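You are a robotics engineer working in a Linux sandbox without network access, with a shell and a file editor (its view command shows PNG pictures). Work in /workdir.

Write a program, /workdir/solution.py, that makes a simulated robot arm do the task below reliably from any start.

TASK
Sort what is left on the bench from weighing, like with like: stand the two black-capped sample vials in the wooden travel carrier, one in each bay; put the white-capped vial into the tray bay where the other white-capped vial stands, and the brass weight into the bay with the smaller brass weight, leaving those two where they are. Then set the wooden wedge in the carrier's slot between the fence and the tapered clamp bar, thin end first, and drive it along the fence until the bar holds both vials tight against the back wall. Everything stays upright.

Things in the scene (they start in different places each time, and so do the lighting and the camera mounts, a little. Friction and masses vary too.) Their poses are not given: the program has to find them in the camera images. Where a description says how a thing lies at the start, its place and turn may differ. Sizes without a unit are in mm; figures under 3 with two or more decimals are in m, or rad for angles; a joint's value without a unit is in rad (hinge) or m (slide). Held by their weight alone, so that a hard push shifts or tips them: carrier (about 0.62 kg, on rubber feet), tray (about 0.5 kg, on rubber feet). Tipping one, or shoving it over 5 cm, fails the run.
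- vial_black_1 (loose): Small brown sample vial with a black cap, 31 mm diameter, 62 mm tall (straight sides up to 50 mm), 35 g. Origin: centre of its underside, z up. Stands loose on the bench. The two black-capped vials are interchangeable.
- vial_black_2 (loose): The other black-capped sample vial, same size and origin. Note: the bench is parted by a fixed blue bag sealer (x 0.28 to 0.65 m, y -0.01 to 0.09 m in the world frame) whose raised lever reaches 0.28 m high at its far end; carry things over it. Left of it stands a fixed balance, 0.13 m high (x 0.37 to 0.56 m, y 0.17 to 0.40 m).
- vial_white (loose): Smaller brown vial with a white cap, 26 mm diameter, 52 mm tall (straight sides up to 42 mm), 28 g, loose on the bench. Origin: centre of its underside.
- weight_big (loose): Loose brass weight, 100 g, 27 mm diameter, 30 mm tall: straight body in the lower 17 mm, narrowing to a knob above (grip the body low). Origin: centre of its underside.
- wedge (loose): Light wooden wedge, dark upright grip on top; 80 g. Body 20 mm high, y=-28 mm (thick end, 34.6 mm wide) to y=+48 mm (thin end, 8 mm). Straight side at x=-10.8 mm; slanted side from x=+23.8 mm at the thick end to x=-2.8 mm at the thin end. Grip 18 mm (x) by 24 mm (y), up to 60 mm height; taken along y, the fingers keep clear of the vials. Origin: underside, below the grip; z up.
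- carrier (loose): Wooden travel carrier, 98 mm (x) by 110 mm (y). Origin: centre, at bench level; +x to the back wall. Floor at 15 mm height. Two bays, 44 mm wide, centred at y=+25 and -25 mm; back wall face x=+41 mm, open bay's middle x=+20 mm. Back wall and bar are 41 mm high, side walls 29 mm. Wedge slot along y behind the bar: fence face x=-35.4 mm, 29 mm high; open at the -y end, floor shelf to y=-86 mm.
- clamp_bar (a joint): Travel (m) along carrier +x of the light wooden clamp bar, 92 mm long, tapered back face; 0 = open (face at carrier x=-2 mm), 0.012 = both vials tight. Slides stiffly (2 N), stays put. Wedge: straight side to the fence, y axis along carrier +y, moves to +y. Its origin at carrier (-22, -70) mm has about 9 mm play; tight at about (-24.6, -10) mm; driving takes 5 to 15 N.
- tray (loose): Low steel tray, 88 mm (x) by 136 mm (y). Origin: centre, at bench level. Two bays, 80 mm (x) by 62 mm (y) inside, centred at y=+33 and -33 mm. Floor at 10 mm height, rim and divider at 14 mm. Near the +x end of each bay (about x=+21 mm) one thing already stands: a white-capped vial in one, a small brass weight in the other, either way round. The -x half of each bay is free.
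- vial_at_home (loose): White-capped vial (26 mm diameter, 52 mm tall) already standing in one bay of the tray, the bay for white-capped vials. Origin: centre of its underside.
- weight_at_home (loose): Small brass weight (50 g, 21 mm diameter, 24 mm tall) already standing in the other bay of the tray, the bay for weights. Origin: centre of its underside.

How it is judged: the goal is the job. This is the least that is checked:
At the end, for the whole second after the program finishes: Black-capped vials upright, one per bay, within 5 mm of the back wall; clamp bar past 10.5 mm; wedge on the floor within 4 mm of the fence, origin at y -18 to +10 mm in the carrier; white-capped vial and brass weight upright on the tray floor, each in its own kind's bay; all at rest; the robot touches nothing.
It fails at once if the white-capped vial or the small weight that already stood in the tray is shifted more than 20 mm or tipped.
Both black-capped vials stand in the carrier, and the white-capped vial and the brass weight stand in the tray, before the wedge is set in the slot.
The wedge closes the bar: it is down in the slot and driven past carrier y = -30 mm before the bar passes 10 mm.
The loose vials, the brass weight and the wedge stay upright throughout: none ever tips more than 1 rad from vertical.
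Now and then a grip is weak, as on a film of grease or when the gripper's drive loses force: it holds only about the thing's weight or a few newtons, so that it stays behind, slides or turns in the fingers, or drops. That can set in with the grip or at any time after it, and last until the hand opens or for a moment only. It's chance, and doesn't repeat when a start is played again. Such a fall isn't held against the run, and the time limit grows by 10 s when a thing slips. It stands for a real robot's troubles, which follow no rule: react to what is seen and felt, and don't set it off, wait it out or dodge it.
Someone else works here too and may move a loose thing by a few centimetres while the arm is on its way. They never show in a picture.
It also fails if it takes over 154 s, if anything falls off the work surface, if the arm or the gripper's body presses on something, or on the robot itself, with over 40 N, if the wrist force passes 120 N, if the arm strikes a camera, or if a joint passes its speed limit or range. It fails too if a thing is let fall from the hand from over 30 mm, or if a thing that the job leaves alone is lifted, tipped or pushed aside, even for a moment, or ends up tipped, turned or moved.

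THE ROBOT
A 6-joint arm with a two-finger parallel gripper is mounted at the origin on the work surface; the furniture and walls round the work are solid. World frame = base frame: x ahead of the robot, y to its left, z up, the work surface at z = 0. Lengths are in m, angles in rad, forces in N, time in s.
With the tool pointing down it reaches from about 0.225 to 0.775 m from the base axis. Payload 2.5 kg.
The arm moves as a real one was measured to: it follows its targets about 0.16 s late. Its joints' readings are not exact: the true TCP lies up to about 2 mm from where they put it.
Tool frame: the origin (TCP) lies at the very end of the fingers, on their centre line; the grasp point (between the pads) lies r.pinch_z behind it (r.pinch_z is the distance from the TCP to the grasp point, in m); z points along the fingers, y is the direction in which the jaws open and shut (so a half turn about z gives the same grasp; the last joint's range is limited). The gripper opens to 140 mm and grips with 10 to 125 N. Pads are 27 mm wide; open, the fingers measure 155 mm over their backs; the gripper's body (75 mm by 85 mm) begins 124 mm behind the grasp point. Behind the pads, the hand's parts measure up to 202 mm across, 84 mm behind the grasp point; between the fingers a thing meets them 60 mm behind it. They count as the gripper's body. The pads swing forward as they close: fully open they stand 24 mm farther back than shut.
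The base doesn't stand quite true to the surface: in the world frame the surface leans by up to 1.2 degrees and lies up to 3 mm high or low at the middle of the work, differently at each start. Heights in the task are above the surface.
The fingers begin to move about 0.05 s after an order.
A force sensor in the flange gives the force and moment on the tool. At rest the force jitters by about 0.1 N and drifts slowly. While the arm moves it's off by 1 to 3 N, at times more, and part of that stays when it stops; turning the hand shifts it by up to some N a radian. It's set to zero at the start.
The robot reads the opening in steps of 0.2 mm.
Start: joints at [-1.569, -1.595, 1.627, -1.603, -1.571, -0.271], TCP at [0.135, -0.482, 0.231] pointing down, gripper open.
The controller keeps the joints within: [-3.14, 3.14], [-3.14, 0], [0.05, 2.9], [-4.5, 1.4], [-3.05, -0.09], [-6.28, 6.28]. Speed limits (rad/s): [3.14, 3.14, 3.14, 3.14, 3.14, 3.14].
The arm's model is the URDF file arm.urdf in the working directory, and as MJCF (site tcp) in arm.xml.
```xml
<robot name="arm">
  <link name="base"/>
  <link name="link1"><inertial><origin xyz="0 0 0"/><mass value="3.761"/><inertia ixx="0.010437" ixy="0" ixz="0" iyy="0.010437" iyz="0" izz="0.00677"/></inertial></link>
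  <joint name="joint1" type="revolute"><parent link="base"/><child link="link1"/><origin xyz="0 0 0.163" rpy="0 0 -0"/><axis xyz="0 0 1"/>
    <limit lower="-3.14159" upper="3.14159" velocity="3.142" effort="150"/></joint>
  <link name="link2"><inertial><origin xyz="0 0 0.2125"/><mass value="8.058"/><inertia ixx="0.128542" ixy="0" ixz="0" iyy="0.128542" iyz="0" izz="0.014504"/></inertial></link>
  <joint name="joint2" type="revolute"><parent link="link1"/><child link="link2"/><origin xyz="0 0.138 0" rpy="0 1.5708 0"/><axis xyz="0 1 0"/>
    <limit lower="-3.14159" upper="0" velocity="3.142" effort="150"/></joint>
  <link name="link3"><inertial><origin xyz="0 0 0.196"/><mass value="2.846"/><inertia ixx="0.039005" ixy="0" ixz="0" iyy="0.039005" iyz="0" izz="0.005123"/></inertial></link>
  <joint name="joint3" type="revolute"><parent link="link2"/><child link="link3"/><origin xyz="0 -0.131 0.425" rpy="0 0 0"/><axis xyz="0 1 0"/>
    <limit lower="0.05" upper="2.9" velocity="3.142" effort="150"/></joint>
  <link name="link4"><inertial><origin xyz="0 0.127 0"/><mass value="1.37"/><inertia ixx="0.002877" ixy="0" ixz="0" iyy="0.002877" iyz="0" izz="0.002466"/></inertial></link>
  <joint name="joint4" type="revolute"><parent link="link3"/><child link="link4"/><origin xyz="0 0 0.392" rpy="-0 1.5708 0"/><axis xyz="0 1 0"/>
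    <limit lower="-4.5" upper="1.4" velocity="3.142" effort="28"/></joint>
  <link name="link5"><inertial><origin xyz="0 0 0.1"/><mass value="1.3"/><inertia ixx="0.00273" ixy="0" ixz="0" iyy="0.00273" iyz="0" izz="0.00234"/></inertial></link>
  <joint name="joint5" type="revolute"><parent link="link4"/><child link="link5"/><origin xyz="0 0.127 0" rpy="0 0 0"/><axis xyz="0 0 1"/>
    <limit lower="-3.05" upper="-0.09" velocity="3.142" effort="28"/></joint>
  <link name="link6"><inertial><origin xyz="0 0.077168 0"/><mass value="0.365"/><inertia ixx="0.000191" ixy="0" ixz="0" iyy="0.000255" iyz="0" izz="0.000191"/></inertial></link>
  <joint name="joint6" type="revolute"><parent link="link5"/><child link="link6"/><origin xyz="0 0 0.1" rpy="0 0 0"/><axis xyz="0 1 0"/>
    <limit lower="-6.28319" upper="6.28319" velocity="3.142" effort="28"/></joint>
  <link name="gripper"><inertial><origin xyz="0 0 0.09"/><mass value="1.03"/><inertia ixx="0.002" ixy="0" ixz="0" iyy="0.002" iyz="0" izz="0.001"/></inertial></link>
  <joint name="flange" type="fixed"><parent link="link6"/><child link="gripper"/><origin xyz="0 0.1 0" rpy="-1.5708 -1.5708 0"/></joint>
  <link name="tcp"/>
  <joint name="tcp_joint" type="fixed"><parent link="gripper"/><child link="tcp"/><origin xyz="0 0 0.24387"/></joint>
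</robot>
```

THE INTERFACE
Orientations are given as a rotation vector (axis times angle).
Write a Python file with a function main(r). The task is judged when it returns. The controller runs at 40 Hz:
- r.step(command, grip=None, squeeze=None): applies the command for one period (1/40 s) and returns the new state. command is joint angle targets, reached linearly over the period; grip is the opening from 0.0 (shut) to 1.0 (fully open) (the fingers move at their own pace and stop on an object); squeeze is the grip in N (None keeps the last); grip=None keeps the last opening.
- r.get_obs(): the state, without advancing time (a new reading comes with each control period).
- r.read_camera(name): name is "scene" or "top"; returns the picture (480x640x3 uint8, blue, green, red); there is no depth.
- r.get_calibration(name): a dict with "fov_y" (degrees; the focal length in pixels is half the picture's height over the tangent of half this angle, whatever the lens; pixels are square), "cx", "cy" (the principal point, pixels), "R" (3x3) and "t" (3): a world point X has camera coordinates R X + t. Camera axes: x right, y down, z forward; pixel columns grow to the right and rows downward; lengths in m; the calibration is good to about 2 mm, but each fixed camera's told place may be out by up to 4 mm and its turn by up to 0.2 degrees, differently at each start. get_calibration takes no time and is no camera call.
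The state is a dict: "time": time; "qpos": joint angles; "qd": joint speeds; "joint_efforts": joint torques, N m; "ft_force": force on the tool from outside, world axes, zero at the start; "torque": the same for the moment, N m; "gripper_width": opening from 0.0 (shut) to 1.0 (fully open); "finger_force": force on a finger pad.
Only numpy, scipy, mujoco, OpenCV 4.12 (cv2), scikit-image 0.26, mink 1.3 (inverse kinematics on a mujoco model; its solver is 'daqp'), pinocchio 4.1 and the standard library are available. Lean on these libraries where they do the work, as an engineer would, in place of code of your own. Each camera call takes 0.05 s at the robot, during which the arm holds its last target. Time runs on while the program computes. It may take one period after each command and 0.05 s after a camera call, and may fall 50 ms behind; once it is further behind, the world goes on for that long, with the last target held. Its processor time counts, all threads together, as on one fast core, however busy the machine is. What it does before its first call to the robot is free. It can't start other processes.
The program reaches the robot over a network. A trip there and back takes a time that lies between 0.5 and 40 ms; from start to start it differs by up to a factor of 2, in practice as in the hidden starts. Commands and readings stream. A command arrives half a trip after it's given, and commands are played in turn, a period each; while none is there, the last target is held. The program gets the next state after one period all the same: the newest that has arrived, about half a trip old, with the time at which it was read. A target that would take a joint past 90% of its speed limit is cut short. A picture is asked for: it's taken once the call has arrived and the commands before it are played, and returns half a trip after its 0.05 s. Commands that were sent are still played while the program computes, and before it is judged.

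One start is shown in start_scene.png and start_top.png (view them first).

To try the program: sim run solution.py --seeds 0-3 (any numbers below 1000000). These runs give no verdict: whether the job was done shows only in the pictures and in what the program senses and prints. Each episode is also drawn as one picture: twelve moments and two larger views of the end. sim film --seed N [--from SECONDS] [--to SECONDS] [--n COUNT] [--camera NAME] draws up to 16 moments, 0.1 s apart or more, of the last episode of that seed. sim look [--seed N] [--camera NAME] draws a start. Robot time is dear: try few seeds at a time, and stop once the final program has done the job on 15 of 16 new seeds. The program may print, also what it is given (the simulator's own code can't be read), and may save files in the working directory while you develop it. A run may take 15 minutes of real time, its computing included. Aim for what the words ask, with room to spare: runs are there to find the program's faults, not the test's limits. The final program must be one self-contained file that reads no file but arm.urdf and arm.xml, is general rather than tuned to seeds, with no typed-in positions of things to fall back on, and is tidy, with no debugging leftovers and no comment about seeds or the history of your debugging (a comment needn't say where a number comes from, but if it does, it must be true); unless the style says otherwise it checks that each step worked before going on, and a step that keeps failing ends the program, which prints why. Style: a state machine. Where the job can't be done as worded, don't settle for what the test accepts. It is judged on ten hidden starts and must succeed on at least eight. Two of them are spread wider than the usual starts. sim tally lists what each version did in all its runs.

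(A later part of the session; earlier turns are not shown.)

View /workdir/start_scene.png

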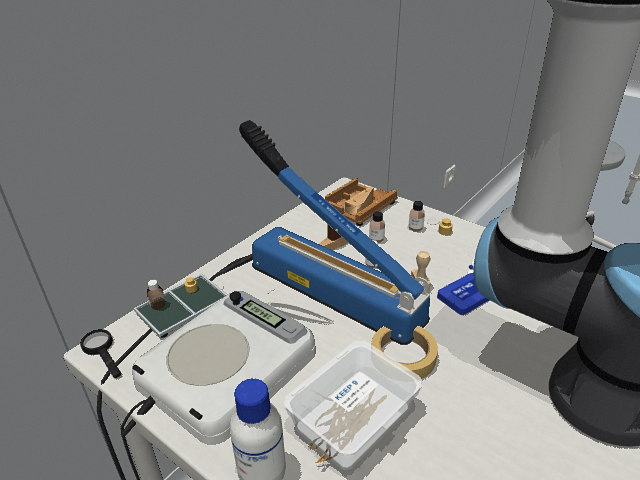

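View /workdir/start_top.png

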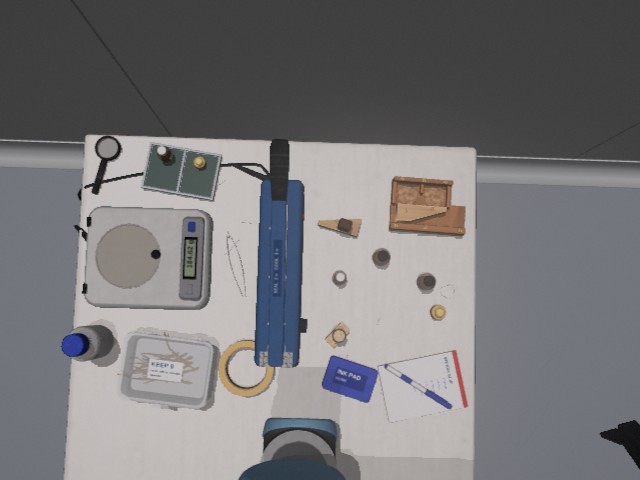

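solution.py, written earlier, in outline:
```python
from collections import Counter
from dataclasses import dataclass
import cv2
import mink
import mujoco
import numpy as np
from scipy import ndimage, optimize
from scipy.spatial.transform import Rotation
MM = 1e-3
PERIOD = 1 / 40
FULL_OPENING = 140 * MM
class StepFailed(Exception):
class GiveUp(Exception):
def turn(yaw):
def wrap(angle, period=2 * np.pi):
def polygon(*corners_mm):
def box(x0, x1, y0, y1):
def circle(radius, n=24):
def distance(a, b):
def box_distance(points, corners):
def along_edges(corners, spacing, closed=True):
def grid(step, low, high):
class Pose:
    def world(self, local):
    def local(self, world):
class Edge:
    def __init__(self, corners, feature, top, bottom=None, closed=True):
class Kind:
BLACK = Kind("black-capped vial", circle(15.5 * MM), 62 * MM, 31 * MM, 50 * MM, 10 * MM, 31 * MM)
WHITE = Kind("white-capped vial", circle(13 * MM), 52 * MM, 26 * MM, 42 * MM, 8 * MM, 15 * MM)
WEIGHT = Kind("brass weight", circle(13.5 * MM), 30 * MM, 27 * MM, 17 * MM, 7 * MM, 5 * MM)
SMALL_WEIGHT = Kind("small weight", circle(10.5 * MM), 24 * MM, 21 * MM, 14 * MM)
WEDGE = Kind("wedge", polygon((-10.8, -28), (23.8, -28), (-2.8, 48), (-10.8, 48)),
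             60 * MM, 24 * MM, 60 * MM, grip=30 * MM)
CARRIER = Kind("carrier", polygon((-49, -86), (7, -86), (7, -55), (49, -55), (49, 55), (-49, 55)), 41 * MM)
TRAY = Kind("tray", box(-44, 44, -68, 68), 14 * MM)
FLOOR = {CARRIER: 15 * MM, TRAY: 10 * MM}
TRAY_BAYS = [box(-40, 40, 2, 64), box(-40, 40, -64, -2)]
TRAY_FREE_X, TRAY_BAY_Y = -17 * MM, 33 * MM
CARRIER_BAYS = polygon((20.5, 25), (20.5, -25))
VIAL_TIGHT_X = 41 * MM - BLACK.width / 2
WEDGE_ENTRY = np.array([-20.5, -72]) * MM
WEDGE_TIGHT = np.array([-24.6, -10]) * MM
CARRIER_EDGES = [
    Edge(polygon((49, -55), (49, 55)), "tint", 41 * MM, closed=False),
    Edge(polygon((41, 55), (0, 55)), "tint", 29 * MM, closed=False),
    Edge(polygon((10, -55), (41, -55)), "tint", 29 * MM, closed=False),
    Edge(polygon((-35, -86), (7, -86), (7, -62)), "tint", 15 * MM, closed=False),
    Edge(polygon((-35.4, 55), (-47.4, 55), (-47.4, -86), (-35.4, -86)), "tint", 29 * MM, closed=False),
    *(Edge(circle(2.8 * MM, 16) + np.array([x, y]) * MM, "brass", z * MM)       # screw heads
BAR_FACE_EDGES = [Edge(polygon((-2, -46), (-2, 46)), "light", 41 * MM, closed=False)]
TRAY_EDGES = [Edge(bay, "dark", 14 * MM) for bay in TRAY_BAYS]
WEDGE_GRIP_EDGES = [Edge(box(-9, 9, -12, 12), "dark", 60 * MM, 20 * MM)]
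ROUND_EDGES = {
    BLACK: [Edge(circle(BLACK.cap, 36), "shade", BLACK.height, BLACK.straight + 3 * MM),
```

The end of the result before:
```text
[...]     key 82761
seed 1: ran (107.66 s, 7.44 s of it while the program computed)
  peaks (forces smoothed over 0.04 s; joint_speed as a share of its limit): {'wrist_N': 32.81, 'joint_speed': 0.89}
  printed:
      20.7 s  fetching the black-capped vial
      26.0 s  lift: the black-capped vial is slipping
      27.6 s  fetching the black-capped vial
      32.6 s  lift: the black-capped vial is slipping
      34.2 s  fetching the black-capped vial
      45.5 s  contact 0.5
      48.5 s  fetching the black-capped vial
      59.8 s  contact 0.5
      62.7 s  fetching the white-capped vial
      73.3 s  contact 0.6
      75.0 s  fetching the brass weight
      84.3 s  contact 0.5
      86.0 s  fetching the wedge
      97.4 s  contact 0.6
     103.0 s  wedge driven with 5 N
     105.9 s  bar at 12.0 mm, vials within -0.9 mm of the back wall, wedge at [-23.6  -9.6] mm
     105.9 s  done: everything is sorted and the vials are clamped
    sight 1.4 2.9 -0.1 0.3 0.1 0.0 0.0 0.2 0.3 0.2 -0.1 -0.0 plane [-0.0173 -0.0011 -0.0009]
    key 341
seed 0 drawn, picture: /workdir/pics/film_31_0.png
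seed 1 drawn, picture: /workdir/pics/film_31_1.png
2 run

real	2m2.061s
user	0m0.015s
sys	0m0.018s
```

```bash
cd /workdir; cat > ins.py <<'E'
import sys,pickle
from solution import *
np.set_printoptions(precision=2,suppress=True,linewidth=200,threshold=100000)
def run(k): return pickle.load(open('data/run_%s.pkl'%k,'rb'))
def view(d,i):
    t,im,pl,R,plane,sp=d['pics'][i]; c=Camera(d['cal']); c.place=pl;c.R=R;b=Bench();b.plane=plane; return View(im,c,b,sp)
def at(d,t): return int(np.argmin([abs(p[0]-t) for p in d['pics']]))
def trace(d,a,b,n=1):
    for o,tg,k in d['log'][::n]:
        if a<=o['time']<=b: print('%.2f'%o['time'],tg[:3]*1e3,'w %.1f'%(o['gripper_width']*140),'ff %.1f'%o['finger_force'],np.array(o['ft_force']),'cmd %.0f'%(k['grip']*140))
def crop(d,i,xy,h=.08,z=.04,s=400):
    v=view(d,i);g=grid(2*h/(s-1),(-h,-h),(h,h))[::-1,::-1];return v.sample(d['pics'][i][1],v.bench.point(g+xy,z))
E
python3 -c "
from ins import *
d=run(82761)
ims=[]
for t in (32,45,74):
  i=at(d,t);v=view(d,i);T=v.things([]);print(t,[(x.kind.name[:5],x.pose.xy,round(float(x.pose.score),2)) for x in T]);ims.append(crop(d,i,T[0].pose.xy,s=500))
L=d['log'];qd=np.array([o['qd'] for o,_,_ in L]);tt=np.array([o['time'] for o,_,_ in L]);k=abs(qd).max(1)>2.3;print(tt[k],abs(qd).argmax(1)[k])
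d=run(341)
i=len(d['pics'])-1;v=view(d,i);T=v.things([]);print([(x.kind.name[:5],x.pose.xy,round(float(x.pose.score),2)) for x in T])
im2=[crop(d,i,T[0].pose.xy,s=500),crop(d,i,T[1].pose.xy,s=500),cv2.resize(d['pics'][at(d,23)][1][:,160:],(500,500))]
cv2.imwrite('z.png',np.vstack([np.hstack(ims),np.hstack(im2)]))
trace(d,24.3,26,2);print();trace(d,31,32.6,2);print();trace(d,37.5,39,2);print(np.array(d['drive'])[::4])
"
```

View /workdir/z.png

View /workdir/pics/film_31_1.png

```text
32 [('carri', array([ 0.62, -0.11]), 0.95), ('tray', array([0.64, 0.23]), 0.79), ('wedge', array([ 0.39, -0.28]), 0.87), ('small', array([0.66, 0.26]), 0.39), ('brass', array([ 0.48, -0.06]), 0.46), ('white', array([ 0.42, -0.1 ]), 0.86), ('white', array([0.67, 0.19]), 0.5), ('black', array([ 0.45, -0.2 ]), 0.43)]
45 [('carri', array([ 0.62, -0.11]), 0.91), ('tray', array([0.64, 0.23]), 0.8), ('wedge', array([ 0.39, -0.28]), 0.87), ('small', array([0.66, 0.26]), 0.38), ('brass', array([ 0.48, -0.06]), 0.46), ('white', array([ 0.42, -0.1 ]), 0.86), ('white', array([0.67, 0.19]), 0.5), ('black', array([ 0.64, -0.14]), 0.15)]
74 [('carri', array([ 0.62, -0.11]), 0.92), ('tray', array([0.64, 0.23]), 0.65), ('wedge', array([ 0.39, -0.28]), 0.87), ('small', array([0.66, 0.26]), 0.39), ('brass', array([0.62, 0.26]), 0.33), ('white', array([0.63, 0.2 ]), 0.62), ('white', array([0.67, 0.19]), 0.5), ('black', array([ 0.64, -0.14]), 0.13)]
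[ 7.93  7.96  7.98  8.01  8.03  8.06  8.08  8.11  8.13  8.16  8.18  8.21  8.23  8.26  8.28  8.31  8.33 12.88 14.   14.03 14.05 14.07 14.1  14.12 19.61 19.63 19.66 19.68 19.71 19.73 19.76 19.78 19.81
 19.83] [2 2 2 2 2 2 2 2 2 2 2 2 2 2 2 2 2 3 3 3 3 3 3 3 3 3 3 3 3 3 3 3 3 3]
[('carri', array([0.63, 0.23]), 0.92), ('tray', array([ 0.61, -0.22]), 0.69), ('wedge', array([0.61, 0.21]), 0.56), ('small', array([ 0.63, -0.25]), 0.38), ('brass', array([ 0.59, -0.25]), 0.36), ('white', array([ 0.59, -0.19]), 0.78), ('white', array([ 0.63, -0.19]), 0.72), ('black', array([0.66, 0.21]), 0.26), ('black', array([0.65, 0.26]), 0.18)]
24.33 [556.7 -67.   29.2] w 57.1 ff 0.0 [-0.44 -0.38  0.35] cmd 57
24.38 [556.7 -67.   29.2] w 57.1 ff 0.0 [-0.61  0.09 -0.07] cmd 57
24.43 [556.7 -67.   29.2] w 57.1 ff 0.0 [-0.72 -0.05  0.19] cmd 0
24.48 [556.7 -67.   29.2] w 49.1 ff 0.0 [-0.37  0.08  0.13] cmd 0
24.53 [556.7 -67.   29.2] w 36.7 ff 0.0 [-0.78  0.05  0.28] cmd 0
24.58 [556.7 -67.   29.2] w 29.3 ff 24.7 [-0.34  0.38  1.98] cmd 0
24.63 [556.7 -67.   29.2] w 29.3 ff 24.8 [-0.29  0.05  3.3 ] cmd 0
24.68 [556.7 -67.   29.2] w 29.3 ff 24.8 [-0.43 -0.05  3.36] cmd 0
24.73 [556.7  -67.    29.31] w 29.3 ff 24.8 [-0.22  0.16  3.08] cmd 0
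24.78 [556.7  -67.    30.03] w 29.3 ff 24.8 [-0.35  0.39  2.56] cmd 0
24.83 [556.7  -67.    31.69] w 29.3 ff 24.5 [-0.42 -0.09  0.33] cmd 0
24.88 [556.7  -67.    34.38] w 30.1 ff 12.2 [-0.26 -0.43 -0.41] cmd 0
24.93 [556.7  -67.    37.99] w 30.2 ff 8.4 [-0.18  0.1  -1.11] cmd 0
24.98 [556.7  -67.    37.99] w 30.4 ff 7.6 [-0.29 -0.45 -1.33] cmd 0
25.03 [556.7  -67.    37.99] w 30.4 ff 7.5 [-0.02 -0.38 -0.53] cmd 0
25.08 [556.7  -67.    37.99] w 30.4 ff 7.5 [ 0.31  0.29 -0.02] cmd 0
25.13 [556.7  -67.    37.36] w 30.4 ff 7.5 [-0.36  0.33 -0.37] cmd 0
25.18 [556.7  -67.    36.11] w 30.4 ff 7.5 [-0.34  0.04 -0.25] cmd 0
25.23 [556.7  -67.    34.86] w 30.4 ff 7.5 [-0.5  -0.04 -0.24] cmd 0
25.28 [556.7  -67.    33.61] w 30.4 ff 7.5 [ 0.2  -0.02 -0.2 ] cmd 0
25.33 [556.7  -67.    32.36] w 30.4 ff 7.5 [-0.23 -0.12 -0.34] cmd 0
25.38 [556.7  -67.    31.11] w 30.4 ff 7.5 [-0.66 -0.19 -0.46] cmd 0
25.43 [556.7  -67.    29.86] w 30.4 ff 7.5 [-0.29 -0.31  0.4 ] cmd 0
25.48 [556.7 -67.   29.2] w 30.4 ff 7.5 [-0.42 -0.4  -0.44] cmd 0
25.53 [556.7 -67.   29.2] w 30.4 ff 7.5 [ 0.01 -0.38 -0.82] cmd 0
25.58 [556.7 -67.   29.2] w 30.4 ff 7.5 [-0.3   0.11 -0.38] cmd 0
25.63 [556.7 -67.   29.2] w 30.4 ff 7.5 [-0.39 -0.51 -0.04] cmd 0
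25.68 [556.7 -67.   29.2] w 30.4 ff 7.4 [-0.16 -0.22  1.14] cmd 0
25.73 [556.7 -67.   29.2] w 30.4 ff 7.4 [ 0.06 -0.21  1.13] cmd 57
25.78 [556.7 -67.   29.2] w 32.7 ff 0.0 [-0.16 -0.    0.63] cmd 57
25.83 [556.7 -67.   29.2] w 44.4 ff 0.0 [-0.2  -0.28  0.64] cmd 57
25.88 [556.7 -67.   29.2] w 55.8 ff 0.0 [-0.14 -0.11  0.31] cmd 57
25.93 [556.7 -67.   29.2] w 56.9 ff 0.0 [-0.33  0.24  0.7 ] cmd 57
25.98 [556.7 -67.   29.2] w 57.1 ff 0.0 [-0.18  0.09  0.24] cmd 57

31.02 [556.7  -67.    29.26] w 57.1 ff 0.0 [-0.61 -0.92 -0.77] cmd 57
31.07 [556.7 -67.   29.2] w 57.1 ff 0.0 [-0.19  0.09 -0.04] cmd 57
31.12 [556.7 -67.   29.2] w 57.1 ff 0.0 [-0.33 -0.18 -0.16] cmd 57
31.17 [556.7 -67.   29.2] w 57.1 ff 0.0 [-0.64 -0.16  0.2 ] cmd 57
31.22 [556.7 -67.   29.2] w 57.1 ff 0.0 [-0.53 -0.01  0.67] cmd 57
31.27 [556.7 -67.   29.2] w 57.1 ff 0.0 [-0.42 -0.34  0.56] cmd 57
31.32 [556.7 -67.   29.2] w 57.1 ff 0.0 [-0.49 -0.17  0.66] cmd 0
31.37 [556.7 -67.   29.2] w 49.1 ff 0.0 [-0.47 -0.09  0.44] cmd 0
31.42 [556.7 -67.   29.2] w 36.7 ff 0.0 [-0.17 -0.4   0.58] cmd 0
31.47 [556.7 -67.   29.2] w 29.3 ff 24.7 [-0.65 -0.27  2.21] cmd 0
31.52 [556.7 -67.   29.2] w 29.3 ff 24.8 [-0.25 -0.74  3.67] cmd 0
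31.57 [556.7 -67.   29.2] w 29.3 ff 24.8 [-0.53 -0.67  3.13] cmd 0
31.62 [556.7  -67.    29.31] w 29.3 ff 24.8 [-0.54 -0.38  3.03] cmd 0
31.67 [556.7  -67.    30.03] w 29.3 ff 24.7 [-0.65 -0.71  2.3 ] cmd 0
31.72 [556.7  -67.    31.69] w 30.2 ff 10.0 [-0.72 -0.76  0.05] cmd 0
31.77 [556.7  -67.    32.91] w 30.6 ff 4.7 [-0.24 -0.7  -0.84] cmd 0
31.82 [556.7  -67.    32.91] w 30.6 ff 4.0 [-1.02 -0.29  0.22] cmd 0
31.87 [556.7  -67.    32.91] w 30.6 ff 3.9 [-0.71 -0.13  0.32] cmd 0
31.92 [556.7  -67.    32.91] w 30.6 ff 3.8 [-0.27  0.09 -0.57] cmd 0
31.97 [556.7  -67.    31.66] w 30.6 ff 3.8 [-0.49  0.22 -0.34] cmd 0
32.02 [556.7  -67.    30.41] w 30.6 ff 3.8 [-0.41  0.3   0.22] cmd 0
32.07 [556.7 -67.   29.2] w 30.6 ff 3.8 [-0.26 -0.14  0.53] cmd 0
32.12 [556.7 -67.   29.2] w 30.6 ff 3.9 [-0.27 -0.21 -0.03] cmd 0
32.17 [556.7 -67.   29.2] w 30.6 ff 4.1 [-0.44  0.13  0.8 ] cmd 0
32.22 [556.7 -67.   29.2] w 30.6 ff 4.1 [-0.78 -0.44  0.68] cmd 0
32.27 [556.7  -67.    30.84] w 29.1 ff 28.5 [-1.7  -0.17  7.71] cmd 0
32.32 [556.7  -67.    29.84] w 29.1 ff 28.4 [-1.56 -0.4   5.45] cmd 0
32.37 [556.7  -67.    29.84] w 29.1 ff 28.1 [-0.19 -0.14  0.89] cmd 57
32.42 [556.7  -67.    29.84] w 36.9 ff 0.0 [-0.73 -0.02  0.5 ] cmd 57
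32.47 [556.7  -67.    29.84] w 49.3 ff 0.0 [-0.6  -0.03  0.69] cmd 57
32.52 [556.7  -67.    29.84] w 56.7 ff 0.0 [-0.84 -0.07  0.45] cmd 57
32.57 [556.7  -67.    29.84] w 57.1 ff 0.0 [-0.53 -0.18  0.5 ] cmd 57

37.51 [556.8  -67.    33.48] w 57.1 ff 0.0 [ 0.29 -0.28  1.08] cmd 57
37.56 [556.8  -67.    30.78] w 57.1 ff 0.0 [-0.47  0.89  0.26] cmd 57
37.61 [556.8  -67.    29.49] w 57.1 ff 0.0 [0.17 0.37 0.09] cmd 57
37.66 [556.8 -67.   29.2] w 57.1 ff 0.0 [-0.44 -0.22 -0.31] cmd 57
37.71 [556.8  -67.    29.19] w 57.1 ff 0.0 [-0.86  0.06 -0.19] cmd 57
37.76 [556.8  -67.    29.19] w 57.1 ff 0.0 [ 0.02 -0.52 -0.28] cmd 57
37.81 [556.8  -67.    29.19] w 57.1 ff 0.0 [-0.3  -0.02  0.63] cmd 57
37.86 [556.8  -67.    29.19] w 57.1 ff 0.0 [-0.5   0.16  0.38] cmd 57
37.91 [556.8  -67.    29.19] w 57.1 ff 0.0 [-0.35  0.2   0.57] cmd 0
37.96 [556.8  -67.    29.19] w 54.6 ff 0.0 [-0.55  0.09  0.64] cmd 0
38.01 [556.8  -67.    29.19] w 42.9 ff 0.0 [-0.21 -0.06  0.26] cmd 0
38.06 [556.8  -67.    29.19] w 30.6 ff 3.6 [1.49 1.7  4.56] cmd 0
38.11 [556.8  -67.    29.19] w 29.3 ff 24.8 [-0.58 -0.19  2.75] cmd 0
38.16 [556.8  -67.    29.19] w 29.3 ff 24.8 [-0.62 -0.22  3.21] cmd 0
38.21 [556.8  -67.    29.21] w 29.3 ff 24.8 [-0.34 -0.44  3.53] cmd 0
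38.26 [556.8  -67.    29.57] w 29.3 ff 24.8 [-0.45 -0.26  3.22] cmd 0
38.31 [556.8  -67.    30.73] w 29.3 ff 24.7 [ 0.3  -0.73  1.95] cmd 0
38.36 [556.8  -67.    32.91] w 29.3 ff 24.5 [-0.2  -0.35  0.03] cmd 0
38.41 [556.8  -67.    36.08] w 29.3 ff 24.5 [-0.23 -0.29 -0.52] cmd 0
38.46 [556.8  -67.    40.06] w 29.3 ff 24.5 [-0.48  0.41 -0.53] cmd 0
38.51 [556.8  -67.    44.56] w 29.3 ff 24.5 [-0.23 -0.33 -1.19] cmd 0
38.56 [556.8  -67.    49.19] w 29.3 ff 24.5 [ 0.04  0.58 -1.25] cmd 0
38.61 [556.8  -67.    53.57] w 29.3 ff 24.5 [-0.09 -0.31 -1.17] cmd 0
38.66 [556.8  -67.    57.34] w 29.3 ff 24.5 [-0.79  0.17 -0.44] cmd 0
38.71 [556.8  -67.    60.23] w 29.3 ff 24.5 [-0.76 -0.09 -0.51] cmd 0
38.76 [556.8 -67.   62.1] w 29.3 ff 24.5 [-0.25 -0.5   0.63] cmd 0
38.81 [556.8  -67.    62.99] w 29.3 ff 24.5 [ 0.19 -0.42  0.01] cmd 0
38.86 [556.8  -67.    63.19] w 29.3 ff 24.5 [-0.64 -0.52 -0.75] cmd 0
38.91 [556.8  -67.    63.19] w 29.3 ff 24.5 [-0.43 -0.11 -0.31] cmd 0
38.96 [556.8  -67.    63.19] w 29.3 ff 24.5 [-0.02 -0.19 -0.54] cmd 0
[[ 97.96 -20.6  -71.55  42.41 -20.53 -71.99   0.1   -0.01  -0.08  22.11]
 [ 98.06 -21.02 -69.75  42.39 -20.63 -71.67  -0.05  -0.11   0.2   22.11]
 [ 98.16 -21.42 -67.95  42.38 -20.75 -70.62   0.42  -0.67   1.61  22.11]
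 [ 98.26 -21.83 -66.15  42.38 -21.07 -69.02   0.32  -1.1    2.21  22.11]
 [ 98.36 -22.23 -64.35  42.38 -21.44 -67.27   0.34  -1.21   1.91  22.11]
 [ 98.46 -22.63 -62.55  42.38 -21.84 -65.48   0.29  -1.26   2.41  22.11]
 [ 98.56 -23.04 -60.75  42.39 -22.24 -63.69   0.5   -1.53   2.24  22.11]
 [ 98.66 -23.43 -58.95  42.39 -22.64 -61.9    0.67  -1.26   2.54  22.11]
 [ 98.76 -23.83 -57.15  42.4  -23.03 -60.09   0.52  -1.26   2.51  22.11]
 [ 98.86 -24.24 -55.35  42.4  -23.43 -58.3    0.12  -1.42   2.18  22.11]
 [ 98.96 -24.65 -53.55  42.4  -23.82 -56.51   0.02  -1.68   2.48  22.11]
 [ 99.06 -24.64 -51.75  42.4  -24.02 -54.75   1.66  -1.31   1.53  22.11]
 [ 99.16 -24.58 -49.95  42.38 -24.1  -52.98   3.05  -1.72   0.65  22.11]
 [ 99.26 -24.52 -48.15  42.36 -24.1  -51.2    2.77  -1.52   0.68  22.11]
 [ 99.36 -24.46 -46.35  42.34 -24.08 -49.4    2.73  -1.47   0.79  22.11]
 [ 99.46 -24.41 -44.55  42.32 -24.05 -47.6    2.24  -1.75   1.4   22.11]
 [ 99.56 -24.37 -42.75  42.31 -24.01 -45.79   2.18  -1.88   1.48  22.11]
 [ 99.66 -24.33 -40.95  42.3  -23.99 -44.     2.14  -1.86   1.99  22.11]
 [ 99.76 -24.3  -39.15  42.3  -23.97 -42.51   1.38  -3.64   2.55  22.11]
 [ 99.86 -24.28 -37.35  42.3  -23.95 -40.72   1.18  -3.44   3.17  22.11]
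 [ 99.96 -24.27 -35.55  42.3  -23.94 -38.92   0.96  -3.82   3.06  22.11]
 [100.06 -24.26 -33.75  42.31 -23.93 -37.12   0.93  -3.73   3.33  22.11]
 [100.16 -24.25 -31.95  42.32 -23.93 -35.31   0.54  -3.82   3.35  22.11]
 [100.26 -24.25 -30.15  42.32 -23.92 -33.51   0.55  -3.75   3.26  22.11]
 [100.36 -24.25 -28.35  42.33 -23.92 -31.7    0.57  -3.3    3.12  22.11]
 [100.46 -24.25 -26.55  42.34 -23.92 -29.91   0.31  -3.34   3.26  22.11]
 [100.56 -24.25 -24.75  42.34 -23.92 -28.1    0.4   -3.59   3.31  22.11]
 [100.66 -24.26 -22.95  42.35 -23.93 -26.31   0.46  -3.74   3.37  22.11]
 [100.76 -24.26 -21.15  42.36 -23.93 -24.53   0.45  -3.87   3.2   22.11]
 [100.86 -24.26 -19.35  42.36 -23.93 -22.72   0.55  -3.93   3.16  22.11]
 [100.96 -24.26 -17.55  42.37 -23.93 -20.93   0.55  -3.67   3.2   22.11]
 [101.06 -24.26 -16.35  42.37 -23.92 -19.13   0.68  -3.79   3.4   22.11]
 [101.16 -24.26 -15.75  42.38 -23.93 -17.65   0.32  -3.68   3.78  22.11]
 [101.26 -24.26 -15.15  42.39 -23.93 -16.75   0.66  -3.62   3.45  22.11]
 [101.36 -24.25 -14.55  42.39 -23.93 -16.07   0.68  -4.     3.08  22.11]
 [101.46 -24.24 -13.95  42.39 -23.93 -15.44   0.79  -4.     2.77  22.11]
 [101.56 -24.23 -13.35  42.39 -23.92 -14.84   0.97  -4.18   2.71  22.11]
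 [101.66 -24.22 -12.75  42.39 -23.92 -14.24   0.92  -3.95   2.79  22.11]
 [101.76 -24.22 -12.15  42.39 -23.91 -13.63   0.67  -3.82   2.82  22.11]
 [101.86 -24.22 -11.55  42.39 -23.91 -13.03   0.19  -3.73   3.05  22.11]
 [101.96 -24.23 -10.95  42.39 -23.91 -12.43   0.24  -3.59   3.19  22.11]
 [102.06 -24.23 -10.35  42.39 -23.92 -11.83   0.44  -3.29   2.88  22.11]
 [102.16 -24.23  -9.75  42.39 -23.92 -11.23   0.37  -3.36   3.18  22.11]
 [102.26 -24.23  -9.15  42.4  -23.92 -10.63   0.56  -3.6    3.13  22.11]
 [102.36 -24.23  -8.55  42.4  -23.92 -10.03   0.9   -3.64   3.14  22.11]
 [102.46 -24.22  -7.95  42.4  -23.91  -9.59   0.77  -4.42   3.38  22.11]
 [102.56 -24.22  -7.35  42.41 -23.91  -9.06   0.32  -5.28   3.52  22.11]
 [102.66 -24.22  -6.75  42.42 -23.91  -8.46   0.15  -5.62   3.36  22.11]
 [102.76 -24.24  -6.15  42.42 -23.92  -7.86   0.32  -5.28   3.32  22.11]]
```

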